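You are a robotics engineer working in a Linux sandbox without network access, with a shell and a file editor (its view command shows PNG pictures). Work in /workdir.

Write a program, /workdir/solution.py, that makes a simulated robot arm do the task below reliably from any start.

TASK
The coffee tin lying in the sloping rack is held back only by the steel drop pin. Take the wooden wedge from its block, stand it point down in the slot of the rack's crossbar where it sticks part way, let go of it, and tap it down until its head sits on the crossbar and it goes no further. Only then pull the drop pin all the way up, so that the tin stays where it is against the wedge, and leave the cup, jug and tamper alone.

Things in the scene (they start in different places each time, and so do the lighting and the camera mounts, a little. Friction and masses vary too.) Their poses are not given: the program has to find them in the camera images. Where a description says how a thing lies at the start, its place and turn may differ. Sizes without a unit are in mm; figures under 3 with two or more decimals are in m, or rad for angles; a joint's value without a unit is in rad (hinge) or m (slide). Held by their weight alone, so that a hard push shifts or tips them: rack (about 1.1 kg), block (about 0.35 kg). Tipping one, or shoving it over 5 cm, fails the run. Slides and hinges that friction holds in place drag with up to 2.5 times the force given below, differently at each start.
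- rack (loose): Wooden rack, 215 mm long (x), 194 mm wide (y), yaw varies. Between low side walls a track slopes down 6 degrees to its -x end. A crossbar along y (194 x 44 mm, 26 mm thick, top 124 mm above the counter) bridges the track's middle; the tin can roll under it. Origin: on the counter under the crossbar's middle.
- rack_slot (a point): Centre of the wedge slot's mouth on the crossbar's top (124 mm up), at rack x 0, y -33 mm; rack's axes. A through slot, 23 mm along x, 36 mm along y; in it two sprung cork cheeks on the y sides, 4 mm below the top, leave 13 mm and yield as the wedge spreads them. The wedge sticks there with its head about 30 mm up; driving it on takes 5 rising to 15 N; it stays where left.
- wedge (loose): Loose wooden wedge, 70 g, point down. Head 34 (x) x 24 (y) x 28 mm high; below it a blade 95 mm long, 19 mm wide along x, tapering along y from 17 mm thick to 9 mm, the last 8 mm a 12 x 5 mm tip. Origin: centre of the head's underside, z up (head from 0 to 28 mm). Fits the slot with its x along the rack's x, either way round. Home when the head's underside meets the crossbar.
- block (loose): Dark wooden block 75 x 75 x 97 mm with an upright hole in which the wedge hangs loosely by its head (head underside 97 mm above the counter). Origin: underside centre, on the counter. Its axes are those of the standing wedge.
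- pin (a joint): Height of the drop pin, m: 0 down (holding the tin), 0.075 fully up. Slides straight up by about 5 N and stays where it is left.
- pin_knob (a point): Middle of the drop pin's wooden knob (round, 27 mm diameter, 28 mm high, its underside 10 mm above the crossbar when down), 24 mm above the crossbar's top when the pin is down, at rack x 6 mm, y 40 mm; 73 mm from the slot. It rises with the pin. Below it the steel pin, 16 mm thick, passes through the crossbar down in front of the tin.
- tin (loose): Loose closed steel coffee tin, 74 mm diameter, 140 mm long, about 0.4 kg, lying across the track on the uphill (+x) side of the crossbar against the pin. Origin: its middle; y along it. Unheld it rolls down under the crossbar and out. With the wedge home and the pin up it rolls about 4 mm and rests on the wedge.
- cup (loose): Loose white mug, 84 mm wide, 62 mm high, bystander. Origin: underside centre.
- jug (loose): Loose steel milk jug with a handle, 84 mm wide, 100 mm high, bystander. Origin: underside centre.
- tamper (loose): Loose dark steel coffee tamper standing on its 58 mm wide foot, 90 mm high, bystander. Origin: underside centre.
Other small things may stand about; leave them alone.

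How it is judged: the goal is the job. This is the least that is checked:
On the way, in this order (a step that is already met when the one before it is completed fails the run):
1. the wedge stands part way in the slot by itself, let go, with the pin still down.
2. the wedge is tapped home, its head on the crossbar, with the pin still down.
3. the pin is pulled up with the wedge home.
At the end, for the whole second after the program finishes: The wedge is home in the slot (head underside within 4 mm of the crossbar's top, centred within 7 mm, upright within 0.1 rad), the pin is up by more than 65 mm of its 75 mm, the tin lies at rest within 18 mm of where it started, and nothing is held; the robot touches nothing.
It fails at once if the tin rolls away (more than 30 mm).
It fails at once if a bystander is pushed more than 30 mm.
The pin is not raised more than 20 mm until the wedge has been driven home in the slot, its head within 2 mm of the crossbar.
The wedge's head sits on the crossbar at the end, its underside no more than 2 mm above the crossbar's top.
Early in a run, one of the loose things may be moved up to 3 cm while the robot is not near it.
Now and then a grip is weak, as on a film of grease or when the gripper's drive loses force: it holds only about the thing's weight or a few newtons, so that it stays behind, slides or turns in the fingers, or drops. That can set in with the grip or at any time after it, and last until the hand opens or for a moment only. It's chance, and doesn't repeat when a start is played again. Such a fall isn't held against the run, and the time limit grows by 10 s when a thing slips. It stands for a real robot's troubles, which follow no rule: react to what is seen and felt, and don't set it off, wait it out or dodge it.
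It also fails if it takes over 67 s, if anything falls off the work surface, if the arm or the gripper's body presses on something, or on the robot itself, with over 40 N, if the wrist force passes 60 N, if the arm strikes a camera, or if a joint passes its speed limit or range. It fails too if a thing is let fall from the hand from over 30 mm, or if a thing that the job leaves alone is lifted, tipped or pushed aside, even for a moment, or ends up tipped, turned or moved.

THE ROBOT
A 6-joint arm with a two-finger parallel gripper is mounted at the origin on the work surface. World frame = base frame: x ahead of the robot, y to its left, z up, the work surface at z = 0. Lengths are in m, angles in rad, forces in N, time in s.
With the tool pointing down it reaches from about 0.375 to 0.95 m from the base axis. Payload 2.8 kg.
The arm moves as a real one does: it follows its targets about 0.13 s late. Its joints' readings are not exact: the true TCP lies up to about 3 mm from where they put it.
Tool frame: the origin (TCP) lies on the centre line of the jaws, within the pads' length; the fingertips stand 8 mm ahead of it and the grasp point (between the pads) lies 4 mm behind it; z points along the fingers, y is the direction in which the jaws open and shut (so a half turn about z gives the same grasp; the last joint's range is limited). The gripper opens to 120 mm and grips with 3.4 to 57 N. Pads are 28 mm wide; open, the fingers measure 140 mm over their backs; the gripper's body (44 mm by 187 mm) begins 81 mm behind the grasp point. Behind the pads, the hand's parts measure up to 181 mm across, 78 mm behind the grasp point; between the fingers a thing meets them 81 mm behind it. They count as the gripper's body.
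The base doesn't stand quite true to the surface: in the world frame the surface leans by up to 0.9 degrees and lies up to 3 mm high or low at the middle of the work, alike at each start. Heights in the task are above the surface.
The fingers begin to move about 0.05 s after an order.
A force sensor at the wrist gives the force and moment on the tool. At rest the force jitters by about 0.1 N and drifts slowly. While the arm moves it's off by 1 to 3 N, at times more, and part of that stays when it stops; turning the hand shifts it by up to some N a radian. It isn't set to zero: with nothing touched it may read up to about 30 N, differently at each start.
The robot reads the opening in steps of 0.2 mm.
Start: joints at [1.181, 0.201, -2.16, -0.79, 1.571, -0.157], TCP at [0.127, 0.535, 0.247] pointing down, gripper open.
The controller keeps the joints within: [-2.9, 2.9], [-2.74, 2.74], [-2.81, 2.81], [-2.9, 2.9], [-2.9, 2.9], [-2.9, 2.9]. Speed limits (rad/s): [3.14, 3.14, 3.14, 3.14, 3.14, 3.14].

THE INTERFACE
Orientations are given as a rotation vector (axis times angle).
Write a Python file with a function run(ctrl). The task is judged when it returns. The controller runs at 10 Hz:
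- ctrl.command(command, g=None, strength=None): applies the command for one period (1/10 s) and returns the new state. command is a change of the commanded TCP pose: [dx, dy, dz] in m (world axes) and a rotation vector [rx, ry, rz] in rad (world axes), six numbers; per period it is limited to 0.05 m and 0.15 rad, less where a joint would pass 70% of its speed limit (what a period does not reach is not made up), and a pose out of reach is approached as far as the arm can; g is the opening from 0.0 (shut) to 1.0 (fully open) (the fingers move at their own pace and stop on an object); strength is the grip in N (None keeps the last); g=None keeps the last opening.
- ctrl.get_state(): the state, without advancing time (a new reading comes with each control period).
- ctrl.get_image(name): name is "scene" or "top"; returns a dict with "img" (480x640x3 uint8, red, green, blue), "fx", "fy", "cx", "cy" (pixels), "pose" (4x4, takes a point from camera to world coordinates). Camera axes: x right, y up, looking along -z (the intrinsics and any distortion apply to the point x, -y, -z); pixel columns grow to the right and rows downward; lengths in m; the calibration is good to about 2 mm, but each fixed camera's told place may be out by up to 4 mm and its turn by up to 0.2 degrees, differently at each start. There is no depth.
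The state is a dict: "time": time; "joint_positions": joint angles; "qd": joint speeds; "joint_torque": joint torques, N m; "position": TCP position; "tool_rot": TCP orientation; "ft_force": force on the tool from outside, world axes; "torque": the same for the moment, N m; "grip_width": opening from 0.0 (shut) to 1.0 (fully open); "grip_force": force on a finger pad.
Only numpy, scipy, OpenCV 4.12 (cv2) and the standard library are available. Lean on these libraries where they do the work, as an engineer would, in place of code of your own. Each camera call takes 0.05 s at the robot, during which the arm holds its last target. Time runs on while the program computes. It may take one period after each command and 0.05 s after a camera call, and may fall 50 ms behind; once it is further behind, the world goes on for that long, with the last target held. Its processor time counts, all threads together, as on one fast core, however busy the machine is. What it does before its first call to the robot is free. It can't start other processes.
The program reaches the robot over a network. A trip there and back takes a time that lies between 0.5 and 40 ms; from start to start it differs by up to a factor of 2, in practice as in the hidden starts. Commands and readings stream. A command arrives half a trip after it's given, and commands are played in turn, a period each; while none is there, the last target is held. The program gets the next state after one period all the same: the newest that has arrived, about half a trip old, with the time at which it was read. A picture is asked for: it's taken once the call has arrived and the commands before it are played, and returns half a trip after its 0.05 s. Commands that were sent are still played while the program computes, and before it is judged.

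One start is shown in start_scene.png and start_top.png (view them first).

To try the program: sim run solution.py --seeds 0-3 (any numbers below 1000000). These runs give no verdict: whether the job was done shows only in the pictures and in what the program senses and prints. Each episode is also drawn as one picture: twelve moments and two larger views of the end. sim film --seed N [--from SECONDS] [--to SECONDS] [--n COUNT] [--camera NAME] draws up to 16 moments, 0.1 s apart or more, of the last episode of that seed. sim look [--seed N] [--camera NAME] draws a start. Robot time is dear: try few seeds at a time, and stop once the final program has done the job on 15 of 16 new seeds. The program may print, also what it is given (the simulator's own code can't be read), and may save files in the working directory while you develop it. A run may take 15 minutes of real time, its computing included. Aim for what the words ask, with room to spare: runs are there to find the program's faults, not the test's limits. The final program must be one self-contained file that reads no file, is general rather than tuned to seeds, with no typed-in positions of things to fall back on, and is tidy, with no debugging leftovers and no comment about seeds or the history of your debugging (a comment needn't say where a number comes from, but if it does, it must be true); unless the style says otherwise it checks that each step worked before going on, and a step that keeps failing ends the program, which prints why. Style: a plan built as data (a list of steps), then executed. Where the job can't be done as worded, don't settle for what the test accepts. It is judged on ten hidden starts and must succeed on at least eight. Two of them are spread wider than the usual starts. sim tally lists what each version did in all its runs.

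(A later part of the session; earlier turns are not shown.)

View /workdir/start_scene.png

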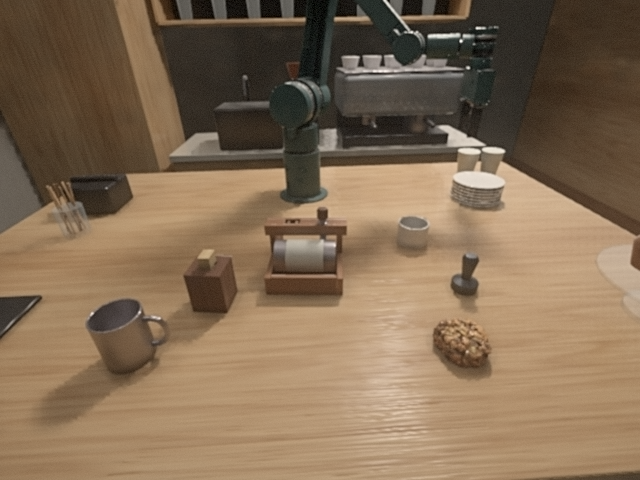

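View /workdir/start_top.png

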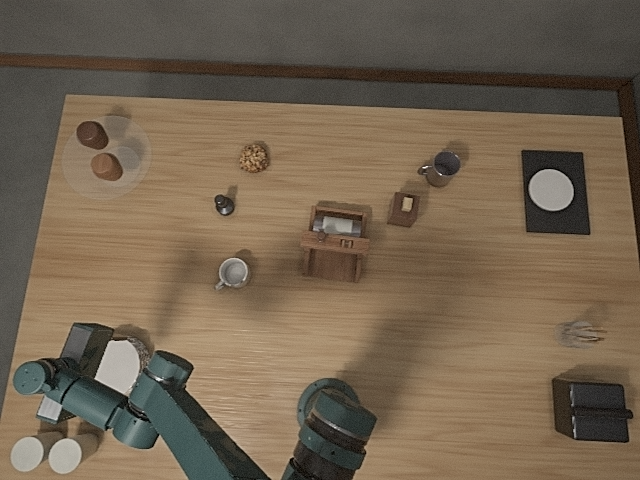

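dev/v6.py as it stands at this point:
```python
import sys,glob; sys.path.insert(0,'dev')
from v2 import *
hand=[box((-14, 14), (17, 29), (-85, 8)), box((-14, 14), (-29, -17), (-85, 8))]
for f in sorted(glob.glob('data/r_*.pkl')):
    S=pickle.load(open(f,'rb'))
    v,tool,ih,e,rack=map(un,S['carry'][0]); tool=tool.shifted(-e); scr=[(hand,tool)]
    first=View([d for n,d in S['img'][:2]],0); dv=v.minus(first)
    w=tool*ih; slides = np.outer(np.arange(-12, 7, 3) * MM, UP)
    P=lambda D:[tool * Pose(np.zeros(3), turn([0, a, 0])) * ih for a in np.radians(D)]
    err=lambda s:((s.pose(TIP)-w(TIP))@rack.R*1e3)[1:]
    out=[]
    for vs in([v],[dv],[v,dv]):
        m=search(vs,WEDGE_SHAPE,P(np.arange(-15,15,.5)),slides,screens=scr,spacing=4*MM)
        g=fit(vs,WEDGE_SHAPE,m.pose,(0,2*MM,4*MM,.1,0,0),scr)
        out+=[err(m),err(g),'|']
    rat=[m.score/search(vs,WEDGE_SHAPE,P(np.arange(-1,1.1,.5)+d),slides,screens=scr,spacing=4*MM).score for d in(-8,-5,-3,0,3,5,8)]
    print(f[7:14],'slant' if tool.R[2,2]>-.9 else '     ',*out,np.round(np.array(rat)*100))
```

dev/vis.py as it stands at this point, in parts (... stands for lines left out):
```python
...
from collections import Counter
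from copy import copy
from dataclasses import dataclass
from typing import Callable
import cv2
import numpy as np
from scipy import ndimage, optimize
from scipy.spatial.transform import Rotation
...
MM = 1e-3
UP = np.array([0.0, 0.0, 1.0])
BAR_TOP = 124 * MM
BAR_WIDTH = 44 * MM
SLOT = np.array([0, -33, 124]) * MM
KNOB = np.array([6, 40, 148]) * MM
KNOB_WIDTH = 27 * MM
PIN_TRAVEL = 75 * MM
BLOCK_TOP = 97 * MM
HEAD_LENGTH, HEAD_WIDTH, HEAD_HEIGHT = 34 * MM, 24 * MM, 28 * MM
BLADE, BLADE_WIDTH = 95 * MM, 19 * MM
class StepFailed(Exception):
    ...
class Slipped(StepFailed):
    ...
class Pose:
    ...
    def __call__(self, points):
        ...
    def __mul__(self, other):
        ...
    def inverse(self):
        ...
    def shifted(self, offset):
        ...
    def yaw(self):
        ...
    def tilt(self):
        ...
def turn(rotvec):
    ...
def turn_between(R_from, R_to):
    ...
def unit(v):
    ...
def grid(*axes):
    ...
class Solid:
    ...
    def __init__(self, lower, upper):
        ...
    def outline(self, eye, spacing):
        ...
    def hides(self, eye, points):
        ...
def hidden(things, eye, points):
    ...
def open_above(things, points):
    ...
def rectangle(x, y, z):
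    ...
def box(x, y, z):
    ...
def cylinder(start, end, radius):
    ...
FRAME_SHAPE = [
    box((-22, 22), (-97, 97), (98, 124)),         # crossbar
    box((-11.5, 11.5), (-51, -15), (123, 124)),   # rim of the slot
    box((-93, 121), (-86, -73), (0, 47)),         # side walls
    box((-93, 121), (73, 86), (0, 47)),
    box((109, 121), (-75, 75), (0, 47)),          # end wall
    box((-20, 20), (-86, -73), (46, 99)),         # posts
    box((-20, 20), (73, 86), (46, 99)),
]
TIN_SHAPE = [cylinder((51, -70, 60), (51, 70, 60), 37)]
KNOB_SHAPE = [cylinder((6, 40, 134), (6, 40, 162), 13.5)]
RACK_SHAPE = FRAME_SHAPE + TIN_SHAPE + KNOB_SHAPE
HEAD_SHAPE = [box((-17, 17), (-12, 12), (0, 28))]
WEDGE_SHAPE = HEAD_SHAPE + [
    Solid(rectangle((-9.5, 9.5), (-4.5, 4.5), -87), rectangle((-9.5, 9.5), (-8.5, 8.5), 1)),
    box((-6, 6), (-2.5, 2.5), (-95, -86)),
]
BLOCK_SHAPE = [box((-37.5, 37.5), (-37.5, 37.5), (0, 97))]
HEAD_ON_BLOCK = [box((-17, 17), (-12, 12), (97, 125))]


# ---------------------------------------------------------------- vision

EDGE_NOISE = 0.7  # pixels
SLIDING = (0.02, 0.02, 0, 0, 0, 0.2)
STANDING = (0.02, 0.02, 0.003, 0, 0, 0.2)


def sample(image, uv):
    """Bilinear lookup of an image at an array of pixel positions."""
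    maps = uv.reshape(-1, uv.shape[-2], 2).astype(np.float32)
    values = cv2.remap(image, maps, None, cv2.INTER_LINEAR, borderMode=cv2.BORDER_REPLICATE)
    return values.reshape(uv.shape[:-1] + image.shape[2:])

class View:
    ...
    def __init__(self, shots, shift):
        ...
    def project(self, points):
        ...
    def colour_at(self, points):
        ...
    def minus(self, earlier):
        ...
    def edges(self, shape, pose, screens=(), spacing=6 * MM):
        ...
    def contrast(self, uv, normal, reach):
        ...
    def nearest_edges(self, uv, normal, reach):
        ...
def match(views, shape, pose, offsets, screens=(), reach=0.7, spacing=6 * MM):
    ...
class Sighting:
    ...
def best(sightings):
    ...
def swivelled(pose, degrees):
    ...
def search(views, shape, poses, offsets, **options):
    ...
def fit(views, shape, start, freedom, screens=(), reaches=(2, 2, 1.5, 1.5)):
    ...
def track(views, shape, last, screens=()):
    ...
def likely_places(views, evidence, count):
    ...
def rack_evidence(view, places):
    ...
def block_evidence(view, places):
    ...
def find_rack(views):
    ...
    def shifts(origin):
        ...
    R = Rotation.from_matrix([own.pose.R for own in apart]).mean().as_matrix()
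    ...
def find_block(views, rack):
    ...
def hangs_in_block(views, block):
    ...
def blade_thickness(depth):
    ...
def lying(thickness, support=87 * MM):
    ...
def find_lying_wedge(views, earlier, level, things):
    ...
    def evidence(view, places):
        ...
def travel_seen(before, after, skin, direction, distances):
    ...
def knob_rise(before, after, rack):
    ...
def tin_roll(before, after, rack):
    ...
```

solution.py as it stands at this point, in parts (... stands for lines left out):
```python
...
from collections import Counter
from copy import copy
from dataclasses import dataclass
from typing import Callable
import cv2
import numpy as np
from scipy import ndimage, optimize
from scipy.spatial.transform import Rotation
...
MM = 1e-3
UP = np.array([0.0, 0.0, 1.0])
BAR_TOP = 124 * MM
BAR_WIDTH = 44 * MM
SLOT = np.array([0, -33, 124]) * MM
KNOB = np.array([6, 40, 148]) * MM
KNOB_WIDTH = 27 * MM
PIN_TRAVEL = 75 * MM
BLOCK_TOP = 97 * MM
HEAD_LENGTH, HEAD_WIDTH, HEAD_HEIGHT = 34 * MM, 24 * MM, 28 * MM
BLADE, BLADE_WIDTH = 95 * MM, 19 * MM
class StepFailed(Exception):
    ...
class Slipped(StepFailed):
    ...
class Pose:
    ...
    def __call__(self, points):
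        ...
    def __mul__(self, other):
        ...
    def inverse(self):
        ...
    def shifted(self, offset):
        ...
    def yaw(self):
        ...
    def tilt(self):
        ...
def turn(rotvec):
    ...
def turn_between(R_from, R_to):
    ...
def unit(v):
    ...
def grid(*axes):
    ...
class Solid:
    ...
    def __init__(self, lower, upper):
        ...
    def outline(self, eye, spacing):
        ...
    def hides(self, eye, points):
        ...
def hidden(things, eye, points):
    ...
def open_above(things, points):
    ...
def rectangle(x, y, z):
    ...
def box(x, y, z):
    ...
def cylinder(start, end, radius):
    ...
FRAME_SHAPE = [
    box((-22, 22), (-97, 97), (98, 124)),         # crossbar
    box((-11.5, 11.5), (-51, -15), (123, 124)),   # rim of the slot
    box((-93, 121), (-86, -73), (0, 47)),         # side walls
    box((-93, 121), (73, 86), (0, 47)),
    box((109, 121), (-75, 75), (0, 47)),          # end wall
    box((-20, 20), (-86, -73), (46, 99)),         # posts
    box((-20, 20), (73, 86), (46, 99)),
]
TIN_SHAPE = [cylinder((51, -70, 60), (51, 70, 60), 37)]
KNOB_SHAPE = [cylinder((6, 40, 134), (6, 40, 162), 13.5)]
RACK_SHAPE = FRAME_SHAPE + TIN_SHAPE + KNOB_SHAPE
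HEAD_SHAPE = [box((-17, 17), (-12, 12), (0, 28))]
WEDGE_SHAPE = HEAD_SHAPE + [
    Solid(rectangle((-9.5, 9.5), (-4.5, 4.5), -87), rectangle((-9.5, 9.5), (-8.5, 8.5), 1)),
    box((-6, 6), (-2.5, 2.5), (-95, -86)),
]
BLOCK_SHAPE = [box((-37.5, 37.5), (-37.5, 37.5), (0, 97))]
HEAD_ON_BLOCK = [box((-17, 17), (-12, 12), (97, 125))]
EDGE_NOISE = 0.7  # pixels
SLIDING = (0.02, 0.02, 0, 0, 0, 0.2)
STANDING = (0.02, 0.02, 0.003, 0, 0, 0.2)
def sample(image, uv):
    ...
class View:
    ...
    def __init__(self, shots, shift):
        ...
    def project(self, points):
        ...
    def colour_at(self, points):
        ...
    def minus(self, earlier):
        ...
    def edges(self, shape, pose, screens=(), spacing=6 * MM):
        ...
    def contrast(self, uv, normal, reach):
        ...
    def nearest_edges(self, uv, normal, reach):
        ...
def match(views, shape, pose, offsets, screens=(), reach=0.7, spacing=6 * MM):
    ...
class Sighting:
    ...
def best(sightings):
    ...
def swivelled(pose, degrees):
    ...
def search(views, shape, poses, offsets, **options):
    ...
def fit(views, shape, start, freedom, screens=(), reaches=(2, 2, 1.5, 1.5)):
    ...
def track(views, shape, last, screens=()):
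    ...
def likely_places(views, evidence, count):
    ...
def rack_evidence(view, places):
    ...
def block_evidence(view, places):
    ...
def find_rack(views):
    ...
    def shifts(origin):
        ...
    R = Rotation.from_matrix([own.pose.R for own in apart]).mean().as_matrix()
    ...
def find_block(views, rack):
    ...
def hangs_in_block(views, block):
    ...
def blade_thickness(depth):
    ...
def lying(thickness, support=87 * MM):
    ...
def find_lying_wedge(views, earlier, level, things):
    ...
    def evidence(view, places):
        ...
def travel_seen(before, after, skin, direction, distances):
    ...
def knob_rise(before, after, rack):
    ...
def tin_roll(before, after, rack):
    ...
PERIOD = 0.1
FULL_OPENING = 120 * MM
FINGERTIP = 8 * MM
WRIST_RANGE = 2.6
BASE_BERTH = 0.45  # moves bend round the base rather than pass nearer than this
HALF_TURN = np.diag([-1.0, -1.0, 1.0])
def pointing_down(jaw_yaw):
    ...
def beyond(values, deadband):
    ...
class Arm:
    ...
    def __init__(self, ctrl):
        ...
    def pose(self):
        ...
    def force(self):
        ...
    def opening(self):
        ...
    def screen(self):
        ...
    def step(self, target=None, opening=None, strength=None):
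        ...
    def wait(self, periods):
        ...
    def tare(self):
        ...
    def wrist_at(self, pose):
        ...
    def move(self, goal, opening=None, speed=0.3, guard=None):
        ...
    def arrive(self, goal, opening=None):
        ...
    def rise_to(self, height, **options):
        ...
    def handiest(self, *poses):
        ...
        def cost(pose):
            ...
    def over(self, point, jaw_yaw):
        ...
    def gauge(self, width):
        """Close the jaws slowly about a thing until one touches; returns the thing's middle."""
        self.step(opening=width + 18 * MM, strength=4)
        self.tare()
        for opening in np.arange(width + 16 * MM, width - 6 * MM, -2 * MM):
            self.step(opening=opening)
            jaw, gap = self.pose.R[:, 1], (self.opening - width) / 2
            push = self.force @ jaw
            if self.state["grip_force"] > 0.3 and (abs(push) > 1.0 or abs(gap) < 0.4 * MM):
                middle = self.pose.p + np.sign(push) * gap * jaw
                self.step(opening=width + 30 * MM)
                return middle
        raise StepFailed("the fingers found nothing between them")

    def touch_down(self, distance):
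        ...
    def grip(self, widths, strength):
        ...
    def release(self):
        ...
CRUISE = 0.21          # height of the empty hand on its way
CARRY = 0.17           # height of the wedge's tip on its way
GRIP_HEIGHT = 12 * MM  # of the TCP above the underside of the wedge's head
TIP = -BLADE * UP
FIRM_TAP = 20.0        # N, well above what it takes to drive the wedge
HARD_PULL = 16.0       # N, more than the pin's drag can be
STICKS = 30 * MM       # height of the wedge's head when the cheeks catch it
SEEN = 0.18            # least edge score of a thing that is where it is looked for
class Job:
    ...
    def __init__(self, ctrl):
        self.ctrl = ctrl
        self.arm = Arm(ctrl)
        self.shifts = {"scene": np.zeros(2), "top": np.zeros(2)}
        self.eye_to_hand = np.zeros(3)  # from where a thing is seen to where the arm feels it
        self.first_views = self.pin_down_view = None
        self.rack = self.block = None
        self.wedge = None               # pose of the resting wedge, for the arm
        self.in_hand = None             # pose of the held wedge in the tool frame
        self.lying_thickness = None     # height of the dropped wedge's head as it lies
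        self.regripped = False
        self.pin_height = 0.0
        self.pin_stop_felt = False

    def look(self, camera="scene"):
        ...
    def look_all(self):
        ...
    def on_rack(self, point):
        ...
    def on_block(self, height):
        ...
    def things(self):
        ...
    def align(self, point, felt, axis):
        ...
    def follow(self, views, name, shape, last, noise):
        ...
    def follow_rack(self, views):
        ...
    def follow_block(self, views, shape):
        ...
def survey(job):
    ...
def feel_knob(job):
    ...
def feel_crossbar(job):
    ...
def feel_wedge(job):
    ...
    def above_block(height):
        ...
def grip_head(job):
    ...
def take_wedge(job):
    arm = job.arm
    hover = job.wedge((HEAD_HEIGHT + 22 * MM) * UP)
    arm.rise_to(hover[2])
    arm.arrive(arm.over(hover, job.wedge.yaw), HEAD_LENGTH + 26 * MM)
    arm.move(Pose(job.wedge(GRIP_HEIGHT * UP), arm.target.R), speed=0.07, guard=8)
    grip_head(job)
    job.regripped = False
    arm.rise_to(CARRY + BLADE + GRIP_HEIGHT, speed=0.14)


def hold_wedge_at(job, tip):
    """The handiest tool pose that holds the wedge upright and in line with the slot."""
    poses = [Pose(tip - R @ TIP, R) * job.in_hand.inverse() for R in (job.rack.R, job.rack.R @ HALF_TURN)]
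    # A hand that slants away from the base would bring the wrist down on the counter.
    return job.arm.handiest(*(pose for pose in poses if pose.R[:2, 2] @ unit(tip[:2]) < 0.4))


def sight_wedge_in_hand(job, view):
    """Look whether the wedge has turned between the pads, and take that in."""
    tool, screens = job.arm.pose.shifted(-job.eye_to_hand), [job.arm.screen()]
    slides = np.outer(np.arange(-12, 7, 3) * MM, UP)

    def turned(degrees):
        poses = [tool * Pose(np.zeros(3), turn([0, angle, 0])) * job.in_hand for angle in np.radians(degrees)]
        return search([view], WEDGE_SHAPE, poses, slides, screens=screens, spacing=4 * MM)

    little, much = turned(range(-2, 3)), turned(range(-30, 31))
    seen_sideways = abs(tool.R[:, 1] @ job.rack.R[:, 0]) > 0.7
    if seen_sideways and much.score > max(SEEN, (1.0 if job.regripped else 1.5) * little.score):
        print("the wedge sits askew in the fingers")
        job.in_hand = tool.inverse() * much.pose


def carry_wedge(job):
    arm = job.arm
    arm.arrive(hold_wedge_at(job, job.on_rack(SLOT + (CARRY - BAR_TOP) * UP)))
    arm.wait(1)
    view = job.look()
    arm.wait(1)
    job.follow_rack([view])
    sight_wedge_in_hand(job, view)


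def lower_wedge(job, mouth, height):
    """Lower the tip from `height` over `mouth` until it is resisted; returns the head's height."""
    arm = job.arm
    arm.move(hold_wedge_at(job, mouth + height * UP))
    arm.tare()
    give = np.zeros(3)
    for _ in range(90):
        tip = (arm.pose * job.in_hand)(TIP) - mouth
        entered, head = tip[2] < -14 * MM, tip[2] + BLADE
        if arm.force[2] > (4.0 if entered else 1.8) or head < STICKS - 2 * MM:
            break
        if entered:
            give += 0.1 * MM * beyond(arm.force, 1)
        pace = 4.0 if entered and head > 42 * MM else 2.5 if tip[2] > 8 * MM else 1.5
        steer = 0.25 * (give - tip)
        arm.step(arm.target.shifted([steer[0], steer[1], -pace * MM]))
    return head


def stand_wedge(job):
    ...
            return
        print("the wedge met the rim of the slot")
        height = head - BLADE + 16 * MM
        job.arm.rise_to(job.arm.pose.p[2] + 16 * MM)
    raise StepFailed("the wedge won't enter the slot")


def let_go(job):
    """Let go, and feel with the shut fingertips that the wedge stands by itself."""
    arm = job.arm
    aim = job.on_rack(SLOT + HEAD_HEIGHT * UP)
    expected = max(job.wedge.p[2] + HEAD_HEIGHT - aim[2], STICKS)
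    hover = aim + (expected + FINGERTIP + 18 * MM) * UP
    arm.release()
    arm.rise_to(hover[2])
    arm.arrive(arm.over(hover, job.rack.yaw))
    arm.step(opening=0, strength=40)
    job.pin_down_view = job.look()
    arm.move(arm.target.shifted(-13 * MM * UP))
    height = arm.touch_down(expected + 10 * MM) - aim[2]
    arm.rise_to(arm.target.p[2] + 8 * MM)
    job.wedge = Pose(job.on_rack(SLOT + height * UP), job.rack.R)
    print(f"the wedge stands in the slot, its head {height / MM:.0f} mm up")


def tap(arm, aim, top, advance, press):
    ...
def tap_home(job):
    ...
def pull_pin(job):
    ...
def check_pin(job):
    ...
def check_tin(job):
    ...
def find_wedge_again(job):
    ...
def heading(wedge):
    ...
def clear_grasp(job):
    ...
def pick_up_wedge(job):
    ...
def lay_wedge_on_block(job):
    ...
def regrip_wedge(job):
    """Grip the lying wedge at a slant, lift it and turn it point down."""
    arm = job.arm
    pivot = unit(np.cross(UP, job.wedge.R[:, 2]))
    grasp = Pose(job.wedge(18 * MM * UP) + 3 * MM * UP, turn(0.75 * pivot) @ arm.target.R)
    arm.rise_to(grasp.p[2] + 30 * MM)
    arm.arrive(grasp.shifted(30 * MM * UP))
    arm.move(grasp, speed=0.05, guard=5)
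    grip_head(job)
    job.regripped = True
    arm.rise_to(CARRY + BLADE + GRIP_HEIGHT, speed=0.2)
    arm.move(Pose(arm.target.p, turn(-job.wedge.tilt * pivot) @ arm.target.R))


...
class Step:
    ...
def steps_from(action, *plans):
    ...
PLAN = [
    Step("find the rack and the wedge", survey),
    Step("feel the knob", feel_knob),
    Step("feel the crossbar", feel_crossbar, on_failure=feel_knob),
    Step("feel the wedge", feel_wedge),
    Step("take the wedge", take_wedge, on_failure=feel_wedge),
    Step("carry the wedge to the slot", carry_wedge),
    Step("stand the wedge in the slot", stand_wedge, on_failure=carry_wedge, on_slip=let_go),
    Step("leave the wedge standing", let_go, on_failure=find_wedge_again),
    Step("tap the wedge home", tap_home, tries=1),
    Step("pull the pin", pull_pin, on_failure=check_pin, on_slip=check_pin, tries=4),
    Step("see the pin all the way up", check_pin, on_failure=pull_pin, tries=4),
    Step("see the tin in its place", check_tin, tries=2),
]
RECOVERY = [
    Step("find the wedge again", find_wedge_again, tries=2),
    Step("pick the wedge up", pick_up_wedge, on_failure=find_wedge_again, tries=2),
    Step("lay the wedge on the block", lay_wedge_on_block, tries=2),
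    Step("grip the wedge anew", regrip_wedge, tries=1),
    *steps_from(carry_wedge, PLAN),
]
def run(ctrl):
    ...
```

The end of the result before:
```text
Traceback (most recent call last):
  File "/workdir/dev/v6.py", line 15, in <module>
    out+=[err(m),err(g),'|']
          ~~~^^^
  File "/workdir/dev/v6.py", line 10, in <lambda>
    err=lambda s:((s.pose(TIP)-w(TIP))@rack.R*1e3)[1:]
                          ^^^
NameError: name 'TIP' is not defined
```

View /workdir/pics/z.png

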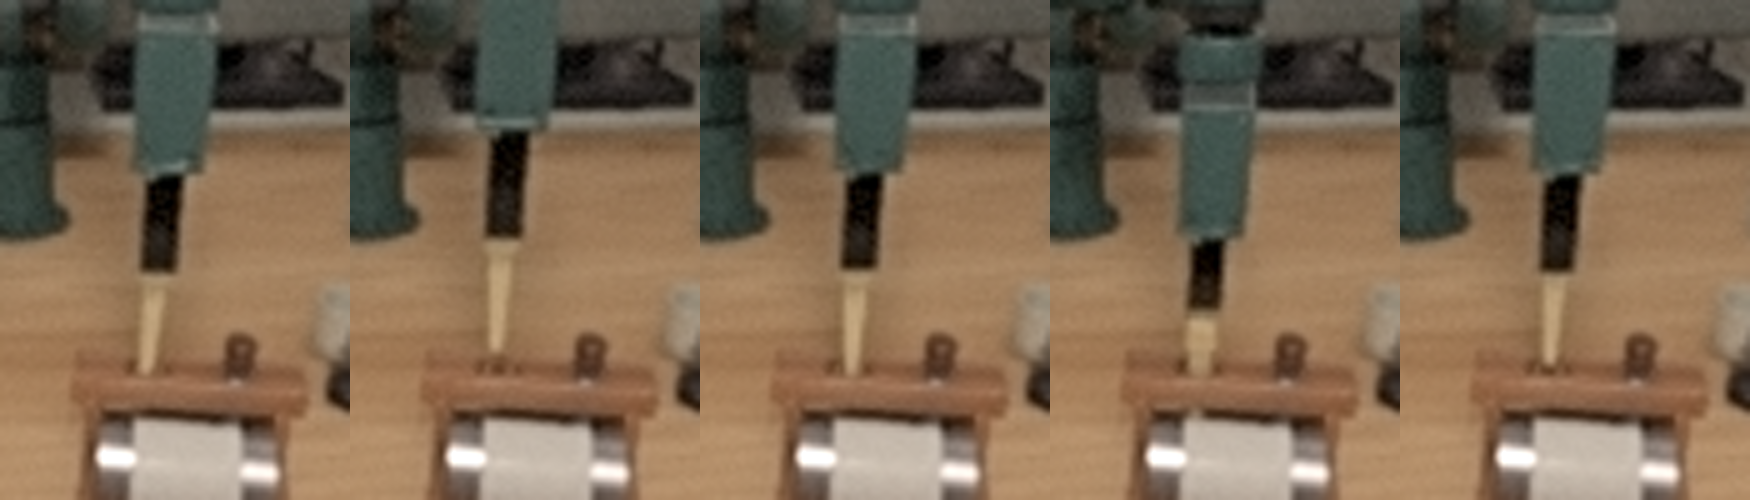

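```bash
cd /workdir; sed -i 's/^hand=/TIP=-BLADE*UP\nhand=/' dev/v6.py; python3 dev/v6.py; awk '/^seed 207/{exit} /lower \[/' dev/log4.txt | head -30
```

```text
1.17415       [ 0.9 -6. ] [ 0.1 -6. ] | [ 0.9 -6. ] [-0.1 -6.9] | [ 0.9 -6. ] [-0.1 -6.7] | [168. 122. 106. 100. 126. 167. 182.]
1.17586       [-0.9  0. ] [-1.   0.7] | [-0.9  0. ] [-1.1  0.6] | [-0.9  0. ] [-1.1  0.6] | [241. 238. 203. 100. 131. 277. 254.]
1.17958       [0. 0.] [-0.5 -0.5] | [-0.9  0. ] [-0.5 -0.4] | [0. 0.] [-0.5 -0.5] | [152. 151. 127. 100. 116. 145. 150.]
1.18073 slant [0. 0.] [-0.5 -0.2] | [-1.  0.] [-0.6 -0.1] | [-1.  0.] [-0.6 -0.2] | [211. 174. 138. 100. 144. 182. 231.]
1.18130 slant [ 3.9 -0.1] [ 3.6 -1.6] | [ 4.9 -0.1] [ 2.4 -0.6] | [ 4.9 -0.1] [ 3.1 -0.8] | [197. 180. 181. 102. 100. 118. 147.]
1.18488 slant [0. 3.] [-0.6  2. ] | [-1.  3.] [-0.7  1.9] | [-1.  3.] [-0.6  2. ] | [215. 165. 122. 100. 131. 157. 165.]
1.19581 slant [ 0.9 -0.2] [0.8 0.3] | [ 0.9 -0.2] [0.8 0.3] | [ 0.9 -0.2] [0.8 0.3] | [188. 167. 127. 100. 116. 155. 204.]
1.19804       [0.9 3. ] [-0.   2.7] | [0.9 3. ] [0. 2.] | [0.9 3. ] [-0.   2.2] | [138. 111. 108. 100. 117. 133. 154.]
1.19946       [-2.8  6. ] [-1.8  4.9] | [-2.8  6. ] [-1.9  4.7] | [-2.8  6. ] [-1.8  4.6] | [234. 210. 164. 103. 101. 119. 144.]
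1.20160       [0. 0.] [ 0.2 -0.4] | [0. 6.] [0.2 5.5] | [0. 6.] [0.  5.7] | [125. 127. 115. 100. 129. 170. 196.]
1.21152 slant [3.  5.9] [2.6 7. ] | [3.  5.9] [2.  7.3] | [3.  5.9] [2.2 7.4] | [146. 147. 151. 102. 101. 118. 122.]
    lower [ 0.9  1.  26.6] [ 0.2 -0.4  0.8]
    lower [ 0.3  0.9 26. ] [ 0.1 -0.6  1.2]
    lower [ 0.7  1.  25.1] [-0.3 -0.5  0.8]
    lower [-0.4  0.7 21.7] [ 0.  -0.5  0.6]
    lower [-0.6  0.7 19.1] [ 0.3 -0.7  0.5]
    lower [-0.5  0.7 16.6] [ 0.2 -0.4  0.8]
    lower [-0.5  0.7 14.1] [0.4 0.  0.8]
    lower [-0.4  0.7 11.6] [-0.1  0.5  1.3]
    lower [-0.4  0.7  9.1] [ 0.2 -0.2  0.8]
    lower [-0.3  0.7  6.6] [ 0.2 -0.1  0.9]
    lower [-0.3  0.3  4.1] [ 0.1 -0.1  0.6]
    lower [ 0.1 -0.5  2.3] [-0.2 -0.5  1.4]
    lower [ 0.5 -1.   0.9] [-0.2 -0.4  0.8]
    lower [ 0.5 -1.1 -0.6] [ 0.3 -0.7  0.8]
    lower [ 0.5 -1.1 -2.1] [ 0.1 -0.4  1.1]
    lower [ 0.5 -1.1 -3.7] [-0.2 -0.6  0.5]
    lower [ 0.4 -1.2 -5.2] [-0.  -0.2  1.1]
    lower [ 0.4 -1.2 -6.7] [-0.  -0.4  0.8]
    lower [ 0.4 -1.2 -8.2] [-0.3 -0.2  1.2]
    lower [ 0.4 -1.2 -9.7] [-0.1 -0.4  1. ]
    lower [  0.4  -1.2 -11.2] [ 0.1 -0.3  0.5]
    lower [  0.4  -1.2 -12.7] [-0.  -0.5  0.8]
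    lower [  0.1  -0.3 -14.2] [-0.2 -0.6  1. ]
    lower [  0.    0.6 -15.7] [ 0.2 -0.4  0.8]
    lower [ -0.1   1.2 -18.8] [-0.1 -0.2  0.4]
    lower [ -0.7   1.2 -23.2] [ 0.3 -0.5  0.8]
    lower [ -0.7   1.2 -27.2] [ 0.3 -0.4  1. ]
    lower [ -0.6   1.2 -31.1] [ 0.4 -0.3  0.5]
    lower [ -0.5   1.3 -35.1] [-0.4 -0.4  0.6]
    lower [ -0.5   1.2 -39.1] [-0.5 -0.9  0.7]
```

```bash
cd /workdir; python3 - <<'E'
def rep(a,b,new):
    global s
    i=s.index(a); j=s.index(b,i); s=s[:i]+new+s[j:]
def sub(a,b):
    global s
    assert a in s,a; s=s.replace(a,b)
s=open('dev/ctl.py').read()
sub('''            push = self.force @ jaw
            if self.state["grip_force"] > 0.3 and (abs(push) > 1.0 or abs(gap) < 0.4 * MM):
                middle = self.pose.p + np.sign(push) * gap * jaw
''','''            push, squeeze = beyond(self.force @ jaw, 1.0), self.state["grip_force"]
            if squeeze > 3 or (squeeze > 0.3 and (push or abs(gap) < 0.4 * MM)):
                middle = self.pose.p + np.sign(push) * gap * jaw
''')
rep('def sight_wedge_in_hand','def carry_wedge','''def sight_wedge_in_hand(job, view):
    """Look whether the wedge has slid or turned between the pads, and take that in."""
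    tool, screens = job.arm.pose.shifted(-job.eye_to_hand), [job.arm.screen()]
    if abs(job.in_hand.R[1, 0]) < 0.7:
        return  # gripped across its width, it can only turn toward the camera, which doesn't show

    def sighting(degrees, slides):
        poses = [tool * Pose(np.zeros(3), turn([0, angle, 0])) * job.in_hand for angle in np.radians(degrees)]
        return search([view], WEDGE_SHAPE, poses, np.outer(slides, MM * UP), screens=screens, spacing=4 * MM)

    stayed = sighting(np.arange(-1, 1.1, 0.5), range(-6, 7, 3))
    moved = sighting(np.arange(-25, 25.1, 0.5), range(-21, 7, 3))
    if moved.score >= max(SEEN, (1.1 if job.grip_trusted else 1.0) * stayed.score):
        seen = fit([view], WEDGE_SHAPE, moved.pose, IN_FINGERS, screens).pose
        error = np.linalg.norm(seen(TIP) - (tool * job.in_hand)(TIP))
        print(f"the wedge's tip is seen {error / MM:.0f} mm from where the grip put it")
        job.in_hand = tool.inverse() * seen


''')
sub("self.regripped = False","self.grip_trusted = True        # whether `in_hand` is surer than the camera")
sub("job.regripped = False","job.grip_trusted = True"); sub("job.regripped = True","job.grip_trusted = False")
rep('def lower_wedge','def let_go','''def lower_wedge(job, mouth):
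    """Lower the tip through `mouth`, giving way sideways, until resisted; returns the head's height."""
    arm = job.arm
    give = np.zeros(3)
    for _ in range(90):
        tip = (arm.pose * job.in_hand)(TIP) - mouth
        entered, head = tip[2] < -16 * MM, tip[2] + BLADE
        if arm.force[2] > (4 if entered else 3) or head < STICKS - 2 * MM:
            break
        give += 0.15 * MM * beyond(arm.force, 1)
        pace = 4.0 if entered and head > 42 * MM else 2.5 if tip[2] > 10 * MM else 1.5
        steer = 0.25 * beyond(give - tip, 0.6 * MM)
        arm.step(arm.target.shifted([steer[0], steer[1], -pace * MM]))
        TRACE('lower', tip @ job.rack.R / MM, arm.force @ job.rack.R)
    DBG('lowered', head / MM, tip @ job.rack.R / MM, arm.force @ job.rack.R)
    return head


def feel_way_in(job, axis, reach):
    """Rub the wedge's point lightly to and fro along an axis; returns whether it sank in."""
    arm = job.arm
    start, level, press = arm.target, arm.pose.p[2], -1.5 * MM
    ends, offset = [reach, -reach, 0.0], 0.0
    for _ in range(45):
        press += np.clip(0.12 * (3.5 - arm.force[2]), -0.6, 0.5) * MM
        if arm.force[2] > 1.5:
            offset += np.clip(ends[0] - offset, -1.3 * MM, 1.3 * MM)
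        arm.step(start.shifted(offset * axis - press * UP))
        TRACE('rub', offset / MM, press / MM, (arm.pose.p[2] - level) / MM, arm.force @ job.rack.R)
        if arm.pose.p[2] < level - 1.5 * MM:
            return True
        against_wall = (arm.force @ axis) * np.sign(offset - ends[0]) > 5
        if against_wall or abs(ends[0] - offset) < 0.1 * MM:
            ends.pop(0)
        if not ends:
            break
    return False


def stand_wedge(job):
    """Lower the wedge into the slot until it sticks, feeling for the way if it meets the rim."""
    arm = job.arm
    mouth = job.on_rack(SLOT)
    arm.move(hold_wedge_at(job, mouth + 25 * MM * UP))
    arm.wait(2)
    arm.tare()
    ways = [(-job.rack.R[:, 0], 7 * MM), (job.rack.R[:, 1], 9 * MM)]
    for _ in range(5):
        if lower_wedge(job, mouth) < STICKS + 25 * MM:
            job.wedge = arm.pose * job.in_hand
            return
        print("the wedge met the rim of the slot")
        if not any(feel_way_in(job, *way) for way in ways):
            break
        mouth[:2] = (arm.pose * job.in_hand)(TIP)[:2]
    job.grip_trusted = False
    arm.rise_to(hold_wedge_at(job, mouth + 25 * MM * UP).p[2])
    raise StepFailed("the wedge won't enter the slot")


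''')
open('dev/ctl.py','w').write(s)
s=open('dev/vis.py').read()
sub("STANDING = (0.02, 0.02, 0.003, 0, 0, 0.2)\n","STANDING = (0.02, 0.02, 0.003, 0, 0, 0.2)\nIN_FINGERS = (0, 0.002, 0.004, 0.1, 0, 0)\n")
sub("SLIDING = (","# Freedoms for `fit`\nSLIDING = (")
open('dev/vis.py','w').write(s)
E
cat > dev/inj2.py <<'E'
VERBOSE=1
def trial(job):
    e=job.eye_to_hand.copy()
    for d in [(3.5,0,0),(-3.5,0,0),(0,6,0),(3,-4,0)]:
        job.eye_to_hand=e+job.rack.R@d*MM; print('TRIAL',d,job.arm.state['time'])
        try: stand_wedge(job)
        except StepFailed as f: print(f)
        job.arm.rise_to(.26,speed=.12)
PLAN=PLAN[:6]+[Step('t',trial)]
E
cat dev/vis.py dev/ctl.py dev/dbg.py dev/inj2.py > dev/exp.py; sim run dev/exp.py --seeds 205 > dev/log5.txt; grep -v -E '^    (lower \[)' dev/log5.txt
```

```text
seed 205: stopped at 67.00 s: out of time (67.0 s, 0.96 s of it while the program computed)
  peaks (forces smoothed over 0.04 s; joint_speed as a share of its limit): {'wrist_N': 14.52, 'joint_speed': 0.46}
  printed:
    == find the rack and the wedge 0.10
    survey [650.3 139.9   0.5] -10.83 0.44 [ 343.9 -307.     6. ] 172.63 0.49
    == feel the knob 1.21
    rack [ 0. -0.  0.] -0.00 0.36
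    == feel the crossbar 5.83
    eye_to_hand [ 1.3  1.9 -2.2]
    == feel the wedge 13.22
    block [-1.8 -1.5 -0. ] 1.43 0.45
    wedge y -0.91
    == take the wedge 17.65
    weak grip: 8 N of 35 N
    == carry the wedge to the slot 23.35
    rack [-0.5 -0.5  0. ] 0.11 0.36
    == t 25.57
    TRIAL (3.5, 0, 0) 25.575
    lowered 88.23 [ 2.  -0.1 -6.8] [-2.3 -0.7  7. ]
    the wedge met the rim of the slot
    rub 1.30 -1.91 -0.09 [-5.  -0.9 12.2]
    rub 2.60 -2.51 -0.13 [-3.9 -0.4 13.8]
    rub 3.90 -3.11 -0.19 [-2.1 -0.2 15.5]
    rub 5.20 -3.71 -0.13 [ 3.   0.8 10.3]
    rub 6.50 -4.31 -0.19 [2.6 0.8 9.3]
    rub 7.00 -4.91 -2.94 [-1.   0.1 -0.4]
    lowered 28.19 [  1.    0.1 -66.8] [0.2 4.4 4.1]
    TRIAL (-3.5, 0, 0) 32.4667
    lowered 92.24 [ 0.8  1.  -2.8] [-2.  -0.3  6. ]
    the wedge met the rim of the slot
    rub 1.30 -1.80 -0.24 [-1.4 -0.3  8.6]
    rub 2.60 -2.40 -0.26 [-0.4  0.3  9.3]
    rub 3.90 -3.00 -0.38 [ 1.   0.1 10.8]
    rub 5.20 -3.60 -0.34 [ 3.2 -0.3  9.4]
    rub 6.50 -4.20 -0.27 [ 2.5 -0.4  8.6]
    rub 7.00 -4.80 -0.18 [2.1 0.4 7.6]
    rub 5.70 -5.29 -0.06 [ 1.7 -0.   6.1]
    rub 4.40 -5.61 -0.08 [1.1 0.2 7. ]
    rub 3.10 -6.03 -0.08 [1.  0.1 6.9]
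    rub 1.80 -6.44 -0.03 [0.8 0.1 5.9]
    rub 0.50 -6.73 0.18 [ 0.8 -0.3  3.3]
    rub -0.80 -6.70 0.48 [-0.2  0.1 -0.1]
    rub -0.80 -6.27 2.43 [-0.1  0.1  0.6]
    rub -0.80 -5.92 3.64 [ 0.1 -0.1 -0.1]
    rub -0.80 -5.49 3.03 [-0.2 -0.2 -0.1]
    rub -0.80 -5.06 2.11 [-0.1 -0.2 -0. ]
    rub -0.80 -4.63 1.46 [-0.4  0.1 -0. ]
    rub -0.80 -4.21 0.92 [-0.2 -0.  -0.1]
    rub -0.80 -3.78 0.40 [-0.4  0.3  0.4]
    rub -0.80 -3.40 0.27 [-0.7  0.4  1.9]
    rub -2.10 -3.21 0.25 [-1.   0.1  2.2]
    rub -3.40 -3.04 0.08 [-1.2 -0.1  3.5]
    rub -4.70 -3.04 0.07 [-1.3  0.2  4.1]
    rub -6.00 -3.11 0.05 [-1.4  0.   4. ]
    rub -7.00 -3.17 -0.12 [-6.5 -0.7  7.2]
    rub -5.70 -3.62 -0.07 [-4.6 -0.2  5.4]
    rub -4.40 -3.85 -0.06 [-4.5 -0.1  5. ]
    rub -3.10 -4.03 -0.04 [-4.7 -0.7  4.7]
    rub -1.80 -4.17 -0.05 [-2.5  0.1  4.4]
    rub -0.50 -4.28 0.18 [0.2 0.3 1.7]
    rub 0.00 -4.06 0.19 [0.2 0.1 1.3]
    rub 0.00 -1.23 0.02 [ 0.2 -0.1  0.8]
    rub 0.00 -0.91 0.67 [ 0.2 -0.1  0.2]
    rub 0.00 -0.51 1.34 [-0.2 -0.   0. ]
    rub 0.00 -0.09 1.19 [-0.2 -0.2 -0. ]
    rub 0.00 0.33 0.89 [-0.3 -0.  -0.1]
    rub 0.00 0.77 0.48 [-0.3 -0.1  0.3]
    rub 0.00 1.15 0.45 [-0.1 -0.1 -0. ]
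    rub 0.00 1.57 0.89 [-0.4  0.2  0.7]
    rub 0.00 1.91 1.02 [-0.1 -0.1  0.6]
    rub 0.00 2.25 1.16 [ 0.2 -0.3  0.4]
    rub 0.00 2.63 0.91 [0.1 0.  0.7]
    rub 0.00 2.96 -0.01 [-0.7 -0.1  2.8]
    rub 1.30 3.05 -0.25 [-2.  -0.3  6. ]
    rub 2.60 2.75 -0.47 [-2.5 -1.3  8.8]
    rub 3.90 2.15 -0.54 [-1.6 -2.3  9.3]
    rub 5.20 1.55 -0.45 [ 0.4 -2.7  8.2]
    rub 6.50 0.99 -0.31 [ 1.3 -2.3  8. ]
    rub 7.80 0.45 -0.29 [ 0.6 -2.3  6.7]
    rub 9.00 0.07 -0.31 [ 0.4 -1.1  3.7]
    rub 7.70 0.04 -0.48 [ 0.3 -0.5  2.9]
    rub 6.40 0.11 -0.46 [ 0.6 -0.4  2.3]
    rub 5.10 0.25 -0.49 [ 0.7 -0.4  2.4]
    rub 3.80 0.39 -0.53 [ 0.7 -0.2  2.5]
    rub 2.50 0.51 -0.57 [-0.5  0.7  2.8]
    rub 1.20 0.59 -0.42 [-0.4  1.3  3.5]
    rub -0.10 0.60 -0.21 [-1.   1.4  4.3]
    rub -1.40 0.50 -0.19 [0.4 2.6 5.5]
    rub -2.70 0.25 -0.16 [0.9 1.5 5.1]
    rub -4.00 0.06 -0.39 [0.7 1.  3.7]
    rub -5.30 0.03 -2.63 [-0.5 -0.  -0.7]
    lowered 31.09 [  0.2   1.  -63.9] [-1.8 -1.4  4.2]
    TRIAL (0, 6, 0) 44.3667
    lowered 96.22 [0.2 0.5 1.2] [-1.   0.1  3.1]
    the wedge met the rim of the slot
    rub 1.30 -1.45 -0.12 [-1.2 -0.1  6.6]
    rub 2.60 -1.83 -0.16 [ 0.  -0.4  7.7]
    rub 3.90 -2.34 -0.24 [ 1.2 -0.2  9.3]
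    rub 5.20 -2.94 -0.31 [2.9 0.  9.1]
    rub 6.50 -3.54 -0.53 [ 2.3 -0.5  8.3]
    rub 7.00 -4.11 -4.12 [ 0.8  0.6 -0.6]
    lowered 91.85 [ 0.9  0.5 -3.1] [-1.5  0.   4.5]
    the wedge met the rim of the slot
    rub 1.30 -1.61 -0.55 [-2.   0.3  8.6]
    rub 2.60 -2.21 -0.68 [0.  0.7 8.5]
    rub 3.90 -2.81 -0.87 [ 1.3  1.  10.1]
    rub 5.20 -3.41 -3.50 [0.9 2.  3.5]
    lowered 88.34 [-0.   0.  -6.7] [0.9 2.  3.5]
    the wedge met the rim of the slot
    rub 1.30 -1.50 0.17 [1.8 2.3 3.2]
    rub 2.60 -1.46 0.46 [ 0.4  2.4 -1.1]
    rub 2.60 -0.96 2.32 [ 2.6  2.2 -1.4]
    rub 2.60 -0.46 2.99 [ 3.5  2.5 -2. ]
    rub 2.60 0.04 2.97 [ 2.9  2.2 -0.6]
    rub 2.60 0.53 2.95 [ 3.2  2.5 -0.2]
    rub 2.60 0.97 2.95 [3.3 2.6 0.7]
    rub 2.60 1.31 2.86 [3.5 2.9 1.4]
    rub 2.60 1.56 2.83 [3.8 3.4 1.3]
    rub 2.60 1.82 2.54 [3.5 3.  1.6]
    rub 3.90 2.05 2.36 [3.9 3.3 2.2]
    rub 5.20 2.21 1.24 [4.1 3.  2. ]
    rub 6.50 2.39 0.25 [3.1 1.1 5.8]
    rub 7.00 2.11 0.21 [3.5 1.  8.7]
    rub 5.70 1.51 0.20 [3.5 0.7 9.2]
    rub 4.40 0.91 0.21 [3.5 0.5 9.7]
    rub 3.10 0.31 0.21 [3.6 0.8 9.4]
    rub 1.80 -0.29 0.21 [1.6 0.2 8.2]
    rub 0.50 -0.86 0.28 [2.1 0.4 4.5]
    rub -0.80 -0.98 0.39 [ 2.3  0.6 -0.8]
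    rub -0.80 -0.48 0.70 [ 0.  -0.  -0.3]
    rub -0.80 -0.02 1.16 [-0.4 -0.8  0.1]
    rub -0.80 0.38 0.99 [-0.6 -1.1  0.1]
    rub -0.80 0.79 0.76 [ 0.  -1.9  0.3]
    rub -0.80 1.18 0.45 [-0.4 -1.8  0.5]
    rub -0.80 1.54 0.26 [-1.3 -2.3  2.8]
    rub -2.10 1.62 0.22 [-2.5 -2.1  3.5]
    rub -3.40 1.62 0.22 [-1.8 -2.6  3.4]
    rub -4.70 1.63 0.22 [-1.9 -2.4  2.6]
    rub -6.00 1.74 0.22 [-1.4 -2.6  2. ]
    rub -7.00 1.91 0.22 [-1.5 -2.7  1.3]
    rub -7.00 2.17 0.20 [-4.2 -3.1  3.4]
    rub -5.70 2.18 0.17 [-3.5 -2.6  2.9]
    rub -4.40 2.25 0.19 [-3.1 -2.7  2.8]
    rub -3.10 2.33 0.16 [-3.4 -2.7  3.2]
    rub -1.80 2.37 0.09 [-1.3 -2.1  6.6]
    rub -0.50 1.99 0.13 [ 2.2 -1.2  4.4]
    rub 0.00 1.89 0.15 [ 1.4 -0.5  4.4]
    rub 1.30 -1.61 0.04 [ 1.  -0.5  2.9]
    rub 2.60 -1.54 0.17 [ 0.  -0.9  0.1]
    rub 2.60 -1.13 0.31 [ 0.4 -2.4  0.1]
    rub 2.60 -0.72 0.33 [ 0.7 -3.5 -0.5]
    rub 2.60 -0.24 0.32 [ 0.6 -3.2  0.3]
    rub 2.60 0.15 0.31 [ 0.8 -3.4  0.2]
    rub 2.60 0.54 0.32 [ 1.  -3.6  0.3]
    rub 2.60 0.93 0.32 [ 0.9 -3.7  0.1]
    rub 2.60 1.33 0.30 [ 0.6 -2.9  0.4]
    rub 2.60 1.71 0.31 [ 0.6 -3.3  0.3]
    rub 2.60 2.09 0.30 [ 0.3 -3.6  0.7]
    rub 2.60 2.42 -0.01 [-3.7 -4.6  7.7]
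    rub 3.90 1.92 -0.07 [-4.  -4.6  9.7]
    rub 5.20 1.32 -0.05 [-3.  -5.5  9.7]
    rub 3.90 0.72 -0.05 [-1.3 -5.7  7.8]
    rub 2.60 0.20 -0.04 [-1.1 -5.3  7.3]
    rub 1.30 -0.26 -0.05 [-1.2 -5.3  7.2]
    rub 0.00 -0.70 -0.04 [-0.9 -5.5  7.3]
    rub -1.30 -1.15 -0.05 [-1.1 -5.3  7.2]
    rub -2.60 -1.60 -0.05 [-2.1 -4.9  7.7]
    rub -3.90 -2.10 -0.02 [-0.7 -3.1  3.8]
    rub -5.20 -2.14 0.28 [ 0.  -0.5 -1. ]
    rub -5.20 -1.64 1.37 [-0.3  2.1 -0.5]
    rub -5.20 -1.17 1.69 [ 0.6  4.  -0.9]
    rub -5.20 -0.67 1.58 [-0.4  4.   0.8]
    rub -5.20 -0.34 1.28 [-0.2  3.7  1.2]
    rub -5.20 -0.07 1.01 [0.2 4.1 1.1]
    rub -5.20 0.22 0.84 [0.3 4.3 1.3]
    rub -5.20 0.49 0.60 [-0.1  4.3  1.1]
    rub -5.20 0.78 0.49 [0.4 4.2 1. ]
    rub -5.20 1.08 0.44 [0.7 4.5 1.5]
    rub -6.50 1.32 0.22 [-0.   4.3  1.5]
    rub -6.50 1.56 0.13 [-1.2  4.5  2.9]
    rub -7.80 1.64 0.12 [-1.8  5.2  3.2]
    rub -6.50 1.68 0.10 [-1.8  3.8  3.6]
    rub -5.20 1.67 0.04 [-3.3  3.5  7.2]
    rub -3.90 1.22 -0.04 [-3.9  3.2  9.9]
    rub -2.60 0.62 -0.07 [-3.9  2.9 10.4]
    rub -1.30 0.02 -0.06 [-4.   3.2 10.5]
    rub 0.00 -0.58 -0.05 [-3.3  2.7  9.6]
    the wedge won't enter the slot
    TRIAL (3, -4, 0) 56.5667
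    lowered 96.36 [0.2 0.7 1.4] [-2.3 -0.6  5.2]
    the wedge met the rim of the slot
    rub 1.30 -1.70 -0.06 [-2.1 -0.7  8. ]
    rub 2.60 -2.24 -0.08 [-0.9 -0.6  8.8]
    rub 3.90 -2.84 -0.11 [-0.1 -0.2 11.3]
    rub 5.20 -3.44 -0.10 [3.  0.3 9. ]
    rub 6.50 -4.04 -0.08 [3.  0.5 7.7]
    rub 7.00 -4.55 -0.09 [1.6 0.  6.8]
    rub 5.70 -4.94 -0.07 [ 0.9 -0.2  5.6]
    rub 4.40 -5.19 -0.10 [ 1.  -0.   5.8]
    rub 3.10 -5.47 -0.08 [ 0.7 -0.1  5.8]
    rub 1.80 -5.74 -0.07 [-0.1 -0.2  5.2]
    rub 0.50 -5.94 0.07 [ 0.2 -0.2  1.4]
    rub 0.50 -5.69 0.51 [-0.3 -0.4 -0.8]
    rub 0.50 -5.19 2.15 [0.1 0.  0.6]
    rub 0.50 -4.84 2.43 [ 0.1 -0.1 -0.2]
    rub 0.50 -4.39 2.51 [ 0.2 -0.1  0.2]
    rub 0.50 -4.00 1.37 [-0.2 -0.  -0.5]
    rub 0.50 -3.52 0.86 [-0.  -0.3 -0.6]
    rub 0.50 -3.03 0.23 [-0.2 -0.2 -0.3]
    rub 0.50 -2.57 0.06 [-0.8 -0.5  2. ]
    rub -0.80 -2.39 0.03 [-1.8 -0.5  3.5]
    rub -2.10 -2.39 0.00 [-1.9 -0.4  5.2]
    rub -3.40 -2.59 -0.01 [-1.8 -1.1  5.5]
    rub -4.70 -2.83 -0.01 [-1.4 -0.5  4.3]
    rub -6.00 -2.93 0.01 [-1.1 -0.1  2.6]
    rub -7.00 -2.82 0.05 [-0.5 -0.1  0.9]
    rub -7.00 -2.51 0.01 [-0.5  0.1  1.1]
    rub -7.00 -2.22 -0.01 [-0.8 -0.   2.2]
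    rub -5.70 -2.06 0.00 [-1.  -0.   2.8]
    rub -4.40 -1.98 -0.01 [-1.   0.2  2.9]
    rub -3.10 -1.91 -0.03 [-0.4  0.4  3.6]
    rub -1.80 -1.91 -0.11 [2.7 1.  8.8]
    rub -0.50 -2.51 -0.09 [2.8 0.7 9.1]
    rub 0.00 -3.11 -0.07 [2.5 0.7 7.8]
    rub 1.30 -2.01 0.06 [2.2 0.8 6.1]
    rub 2.60 -2.32 0.09 [ 0.8 -0.2  2.5]
    rub 3.90 -2.20 0.19 [ 0.3 -0.8  0.2]
    rub 3.90 -1.80 0.45 [0.2 0.4 0. ]
    rub 3.90 -1.39 0.96 [-0.  -0.3 -0.2]
    rub 3.90 -0.94 1.04 [ 0.2 -0.4 -0.1]
    rub 3.90 -0.50 1.00 [ 0.5 -0.1 -0.1]
    rub 3.90 -0.07 0.26 [ 0.2 -0.5 -0.3]
    rub 3.90 0.38 0.31 [ 0.2 -0.  -0.2]
    rub 3.90 0.82 0.22 [-0.4 -0.3 -0.5]
    rub 3.90 1.30 0.82 [-0.1 -0.3 -0.5]
    rub 3.90 1.78 0.97 [-0.4 -0.2 -0.5]
    rub 3.90 2.27 1.17 [-0.2 -0.2 -0.4]
    rub 3.90 2.74 0.56 [-0.5 -0.1  0.3]
    rub 3.90 3.12 0.03 [-1.9 -0.5  5.3]
    rub 5.20 2.91 -0.03 [-2.8 -0.5  7.9]
    rub 6.50 2.39 -0.06 [-2.4 -1.8  9.4]
    rub 7.80 1.79 -0.06 [-1.5 -2.8  8.9]
    rub 9.00 1.19 -0.01 [ 0.7 -2.3  7.3]
    rub 7.70 0.73 -0.00 [ 0.7 -1.7  7. ]
    rub 6.40 0.31 -0.00 [ 0.6 -1.9  7.4]
    rub 5.10 -0.17 -0.02 [ 0.6 -1.8  7.5]
    rub 3.80 -0.65 -0.02 [ 0.7 -1.9  7.4]
    rub 2.50 -1.12 -0.02 [ 0.5 -1.8  7.4]
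    rub 1.20 -1.58 -0.01 [-0.3 -1.2  7.8]
    rub -0.10 -2.10 0.03 [0.  0.4 5.5]
    rub -1.40 -2.33 0.08 [-0.   0.7  3.4]
    rub -2.70 -2.32 0.14 [0.1 0.2 1.1]
    rub -2.70 -2.04 0.23 [ 0.1 -0.2 -0.2]
    rub -2.70 -1.59 0.89 [-0.3 -0.3 -0.1]
    rub -2.70 -1.16 1.16 [-0.1 -0.1 -0.4]
    rub -2.70 -0.70 1.13 [-0.4  0.1 -0.1]
    rub -2.70 -0.26 1.10 [ 0.  -0.   0.3]
    rub -2.70 0.12 0.36 [-0.3 -0.3  0. ]
    rub -2.70 0.54 0.46 [-0.2 -0.1  0.1]
    rub -2.70 0.95 0.47 [-0.6 -0.3  0.1]
    rub -2.70 1.36 1.35 [ 0.1 -0.4  0. ]
    rub -2.70 1.77 1.06 [-0.1 -0.4 -0.3]
    rub -2.70 2.23 0.96 [-0.1 -0.3  0.2]
    rub -2.70 2.62 0.18 [-0.4 -0.5  0.8]
    rub -2.70 2.95 0.06 [-2.5 -0.3  6. ]
    rub -4.00 2.65 0.03 [-3.1 -0.5  8. ]
    rub -5.30 2.11 0.03 [-3.1  0.5  8.9]
    rub -6.60 1.51 0.00 [-3.9  1.3 10.8]
    rub -7.90 0.91 0.02 [-2.7  2.5 10.9]
    the wedge won't enter the slot
    TAG 1.17586
seed 205 drawn, picture: /workdir/pics/film_54_205.png
1 run
```

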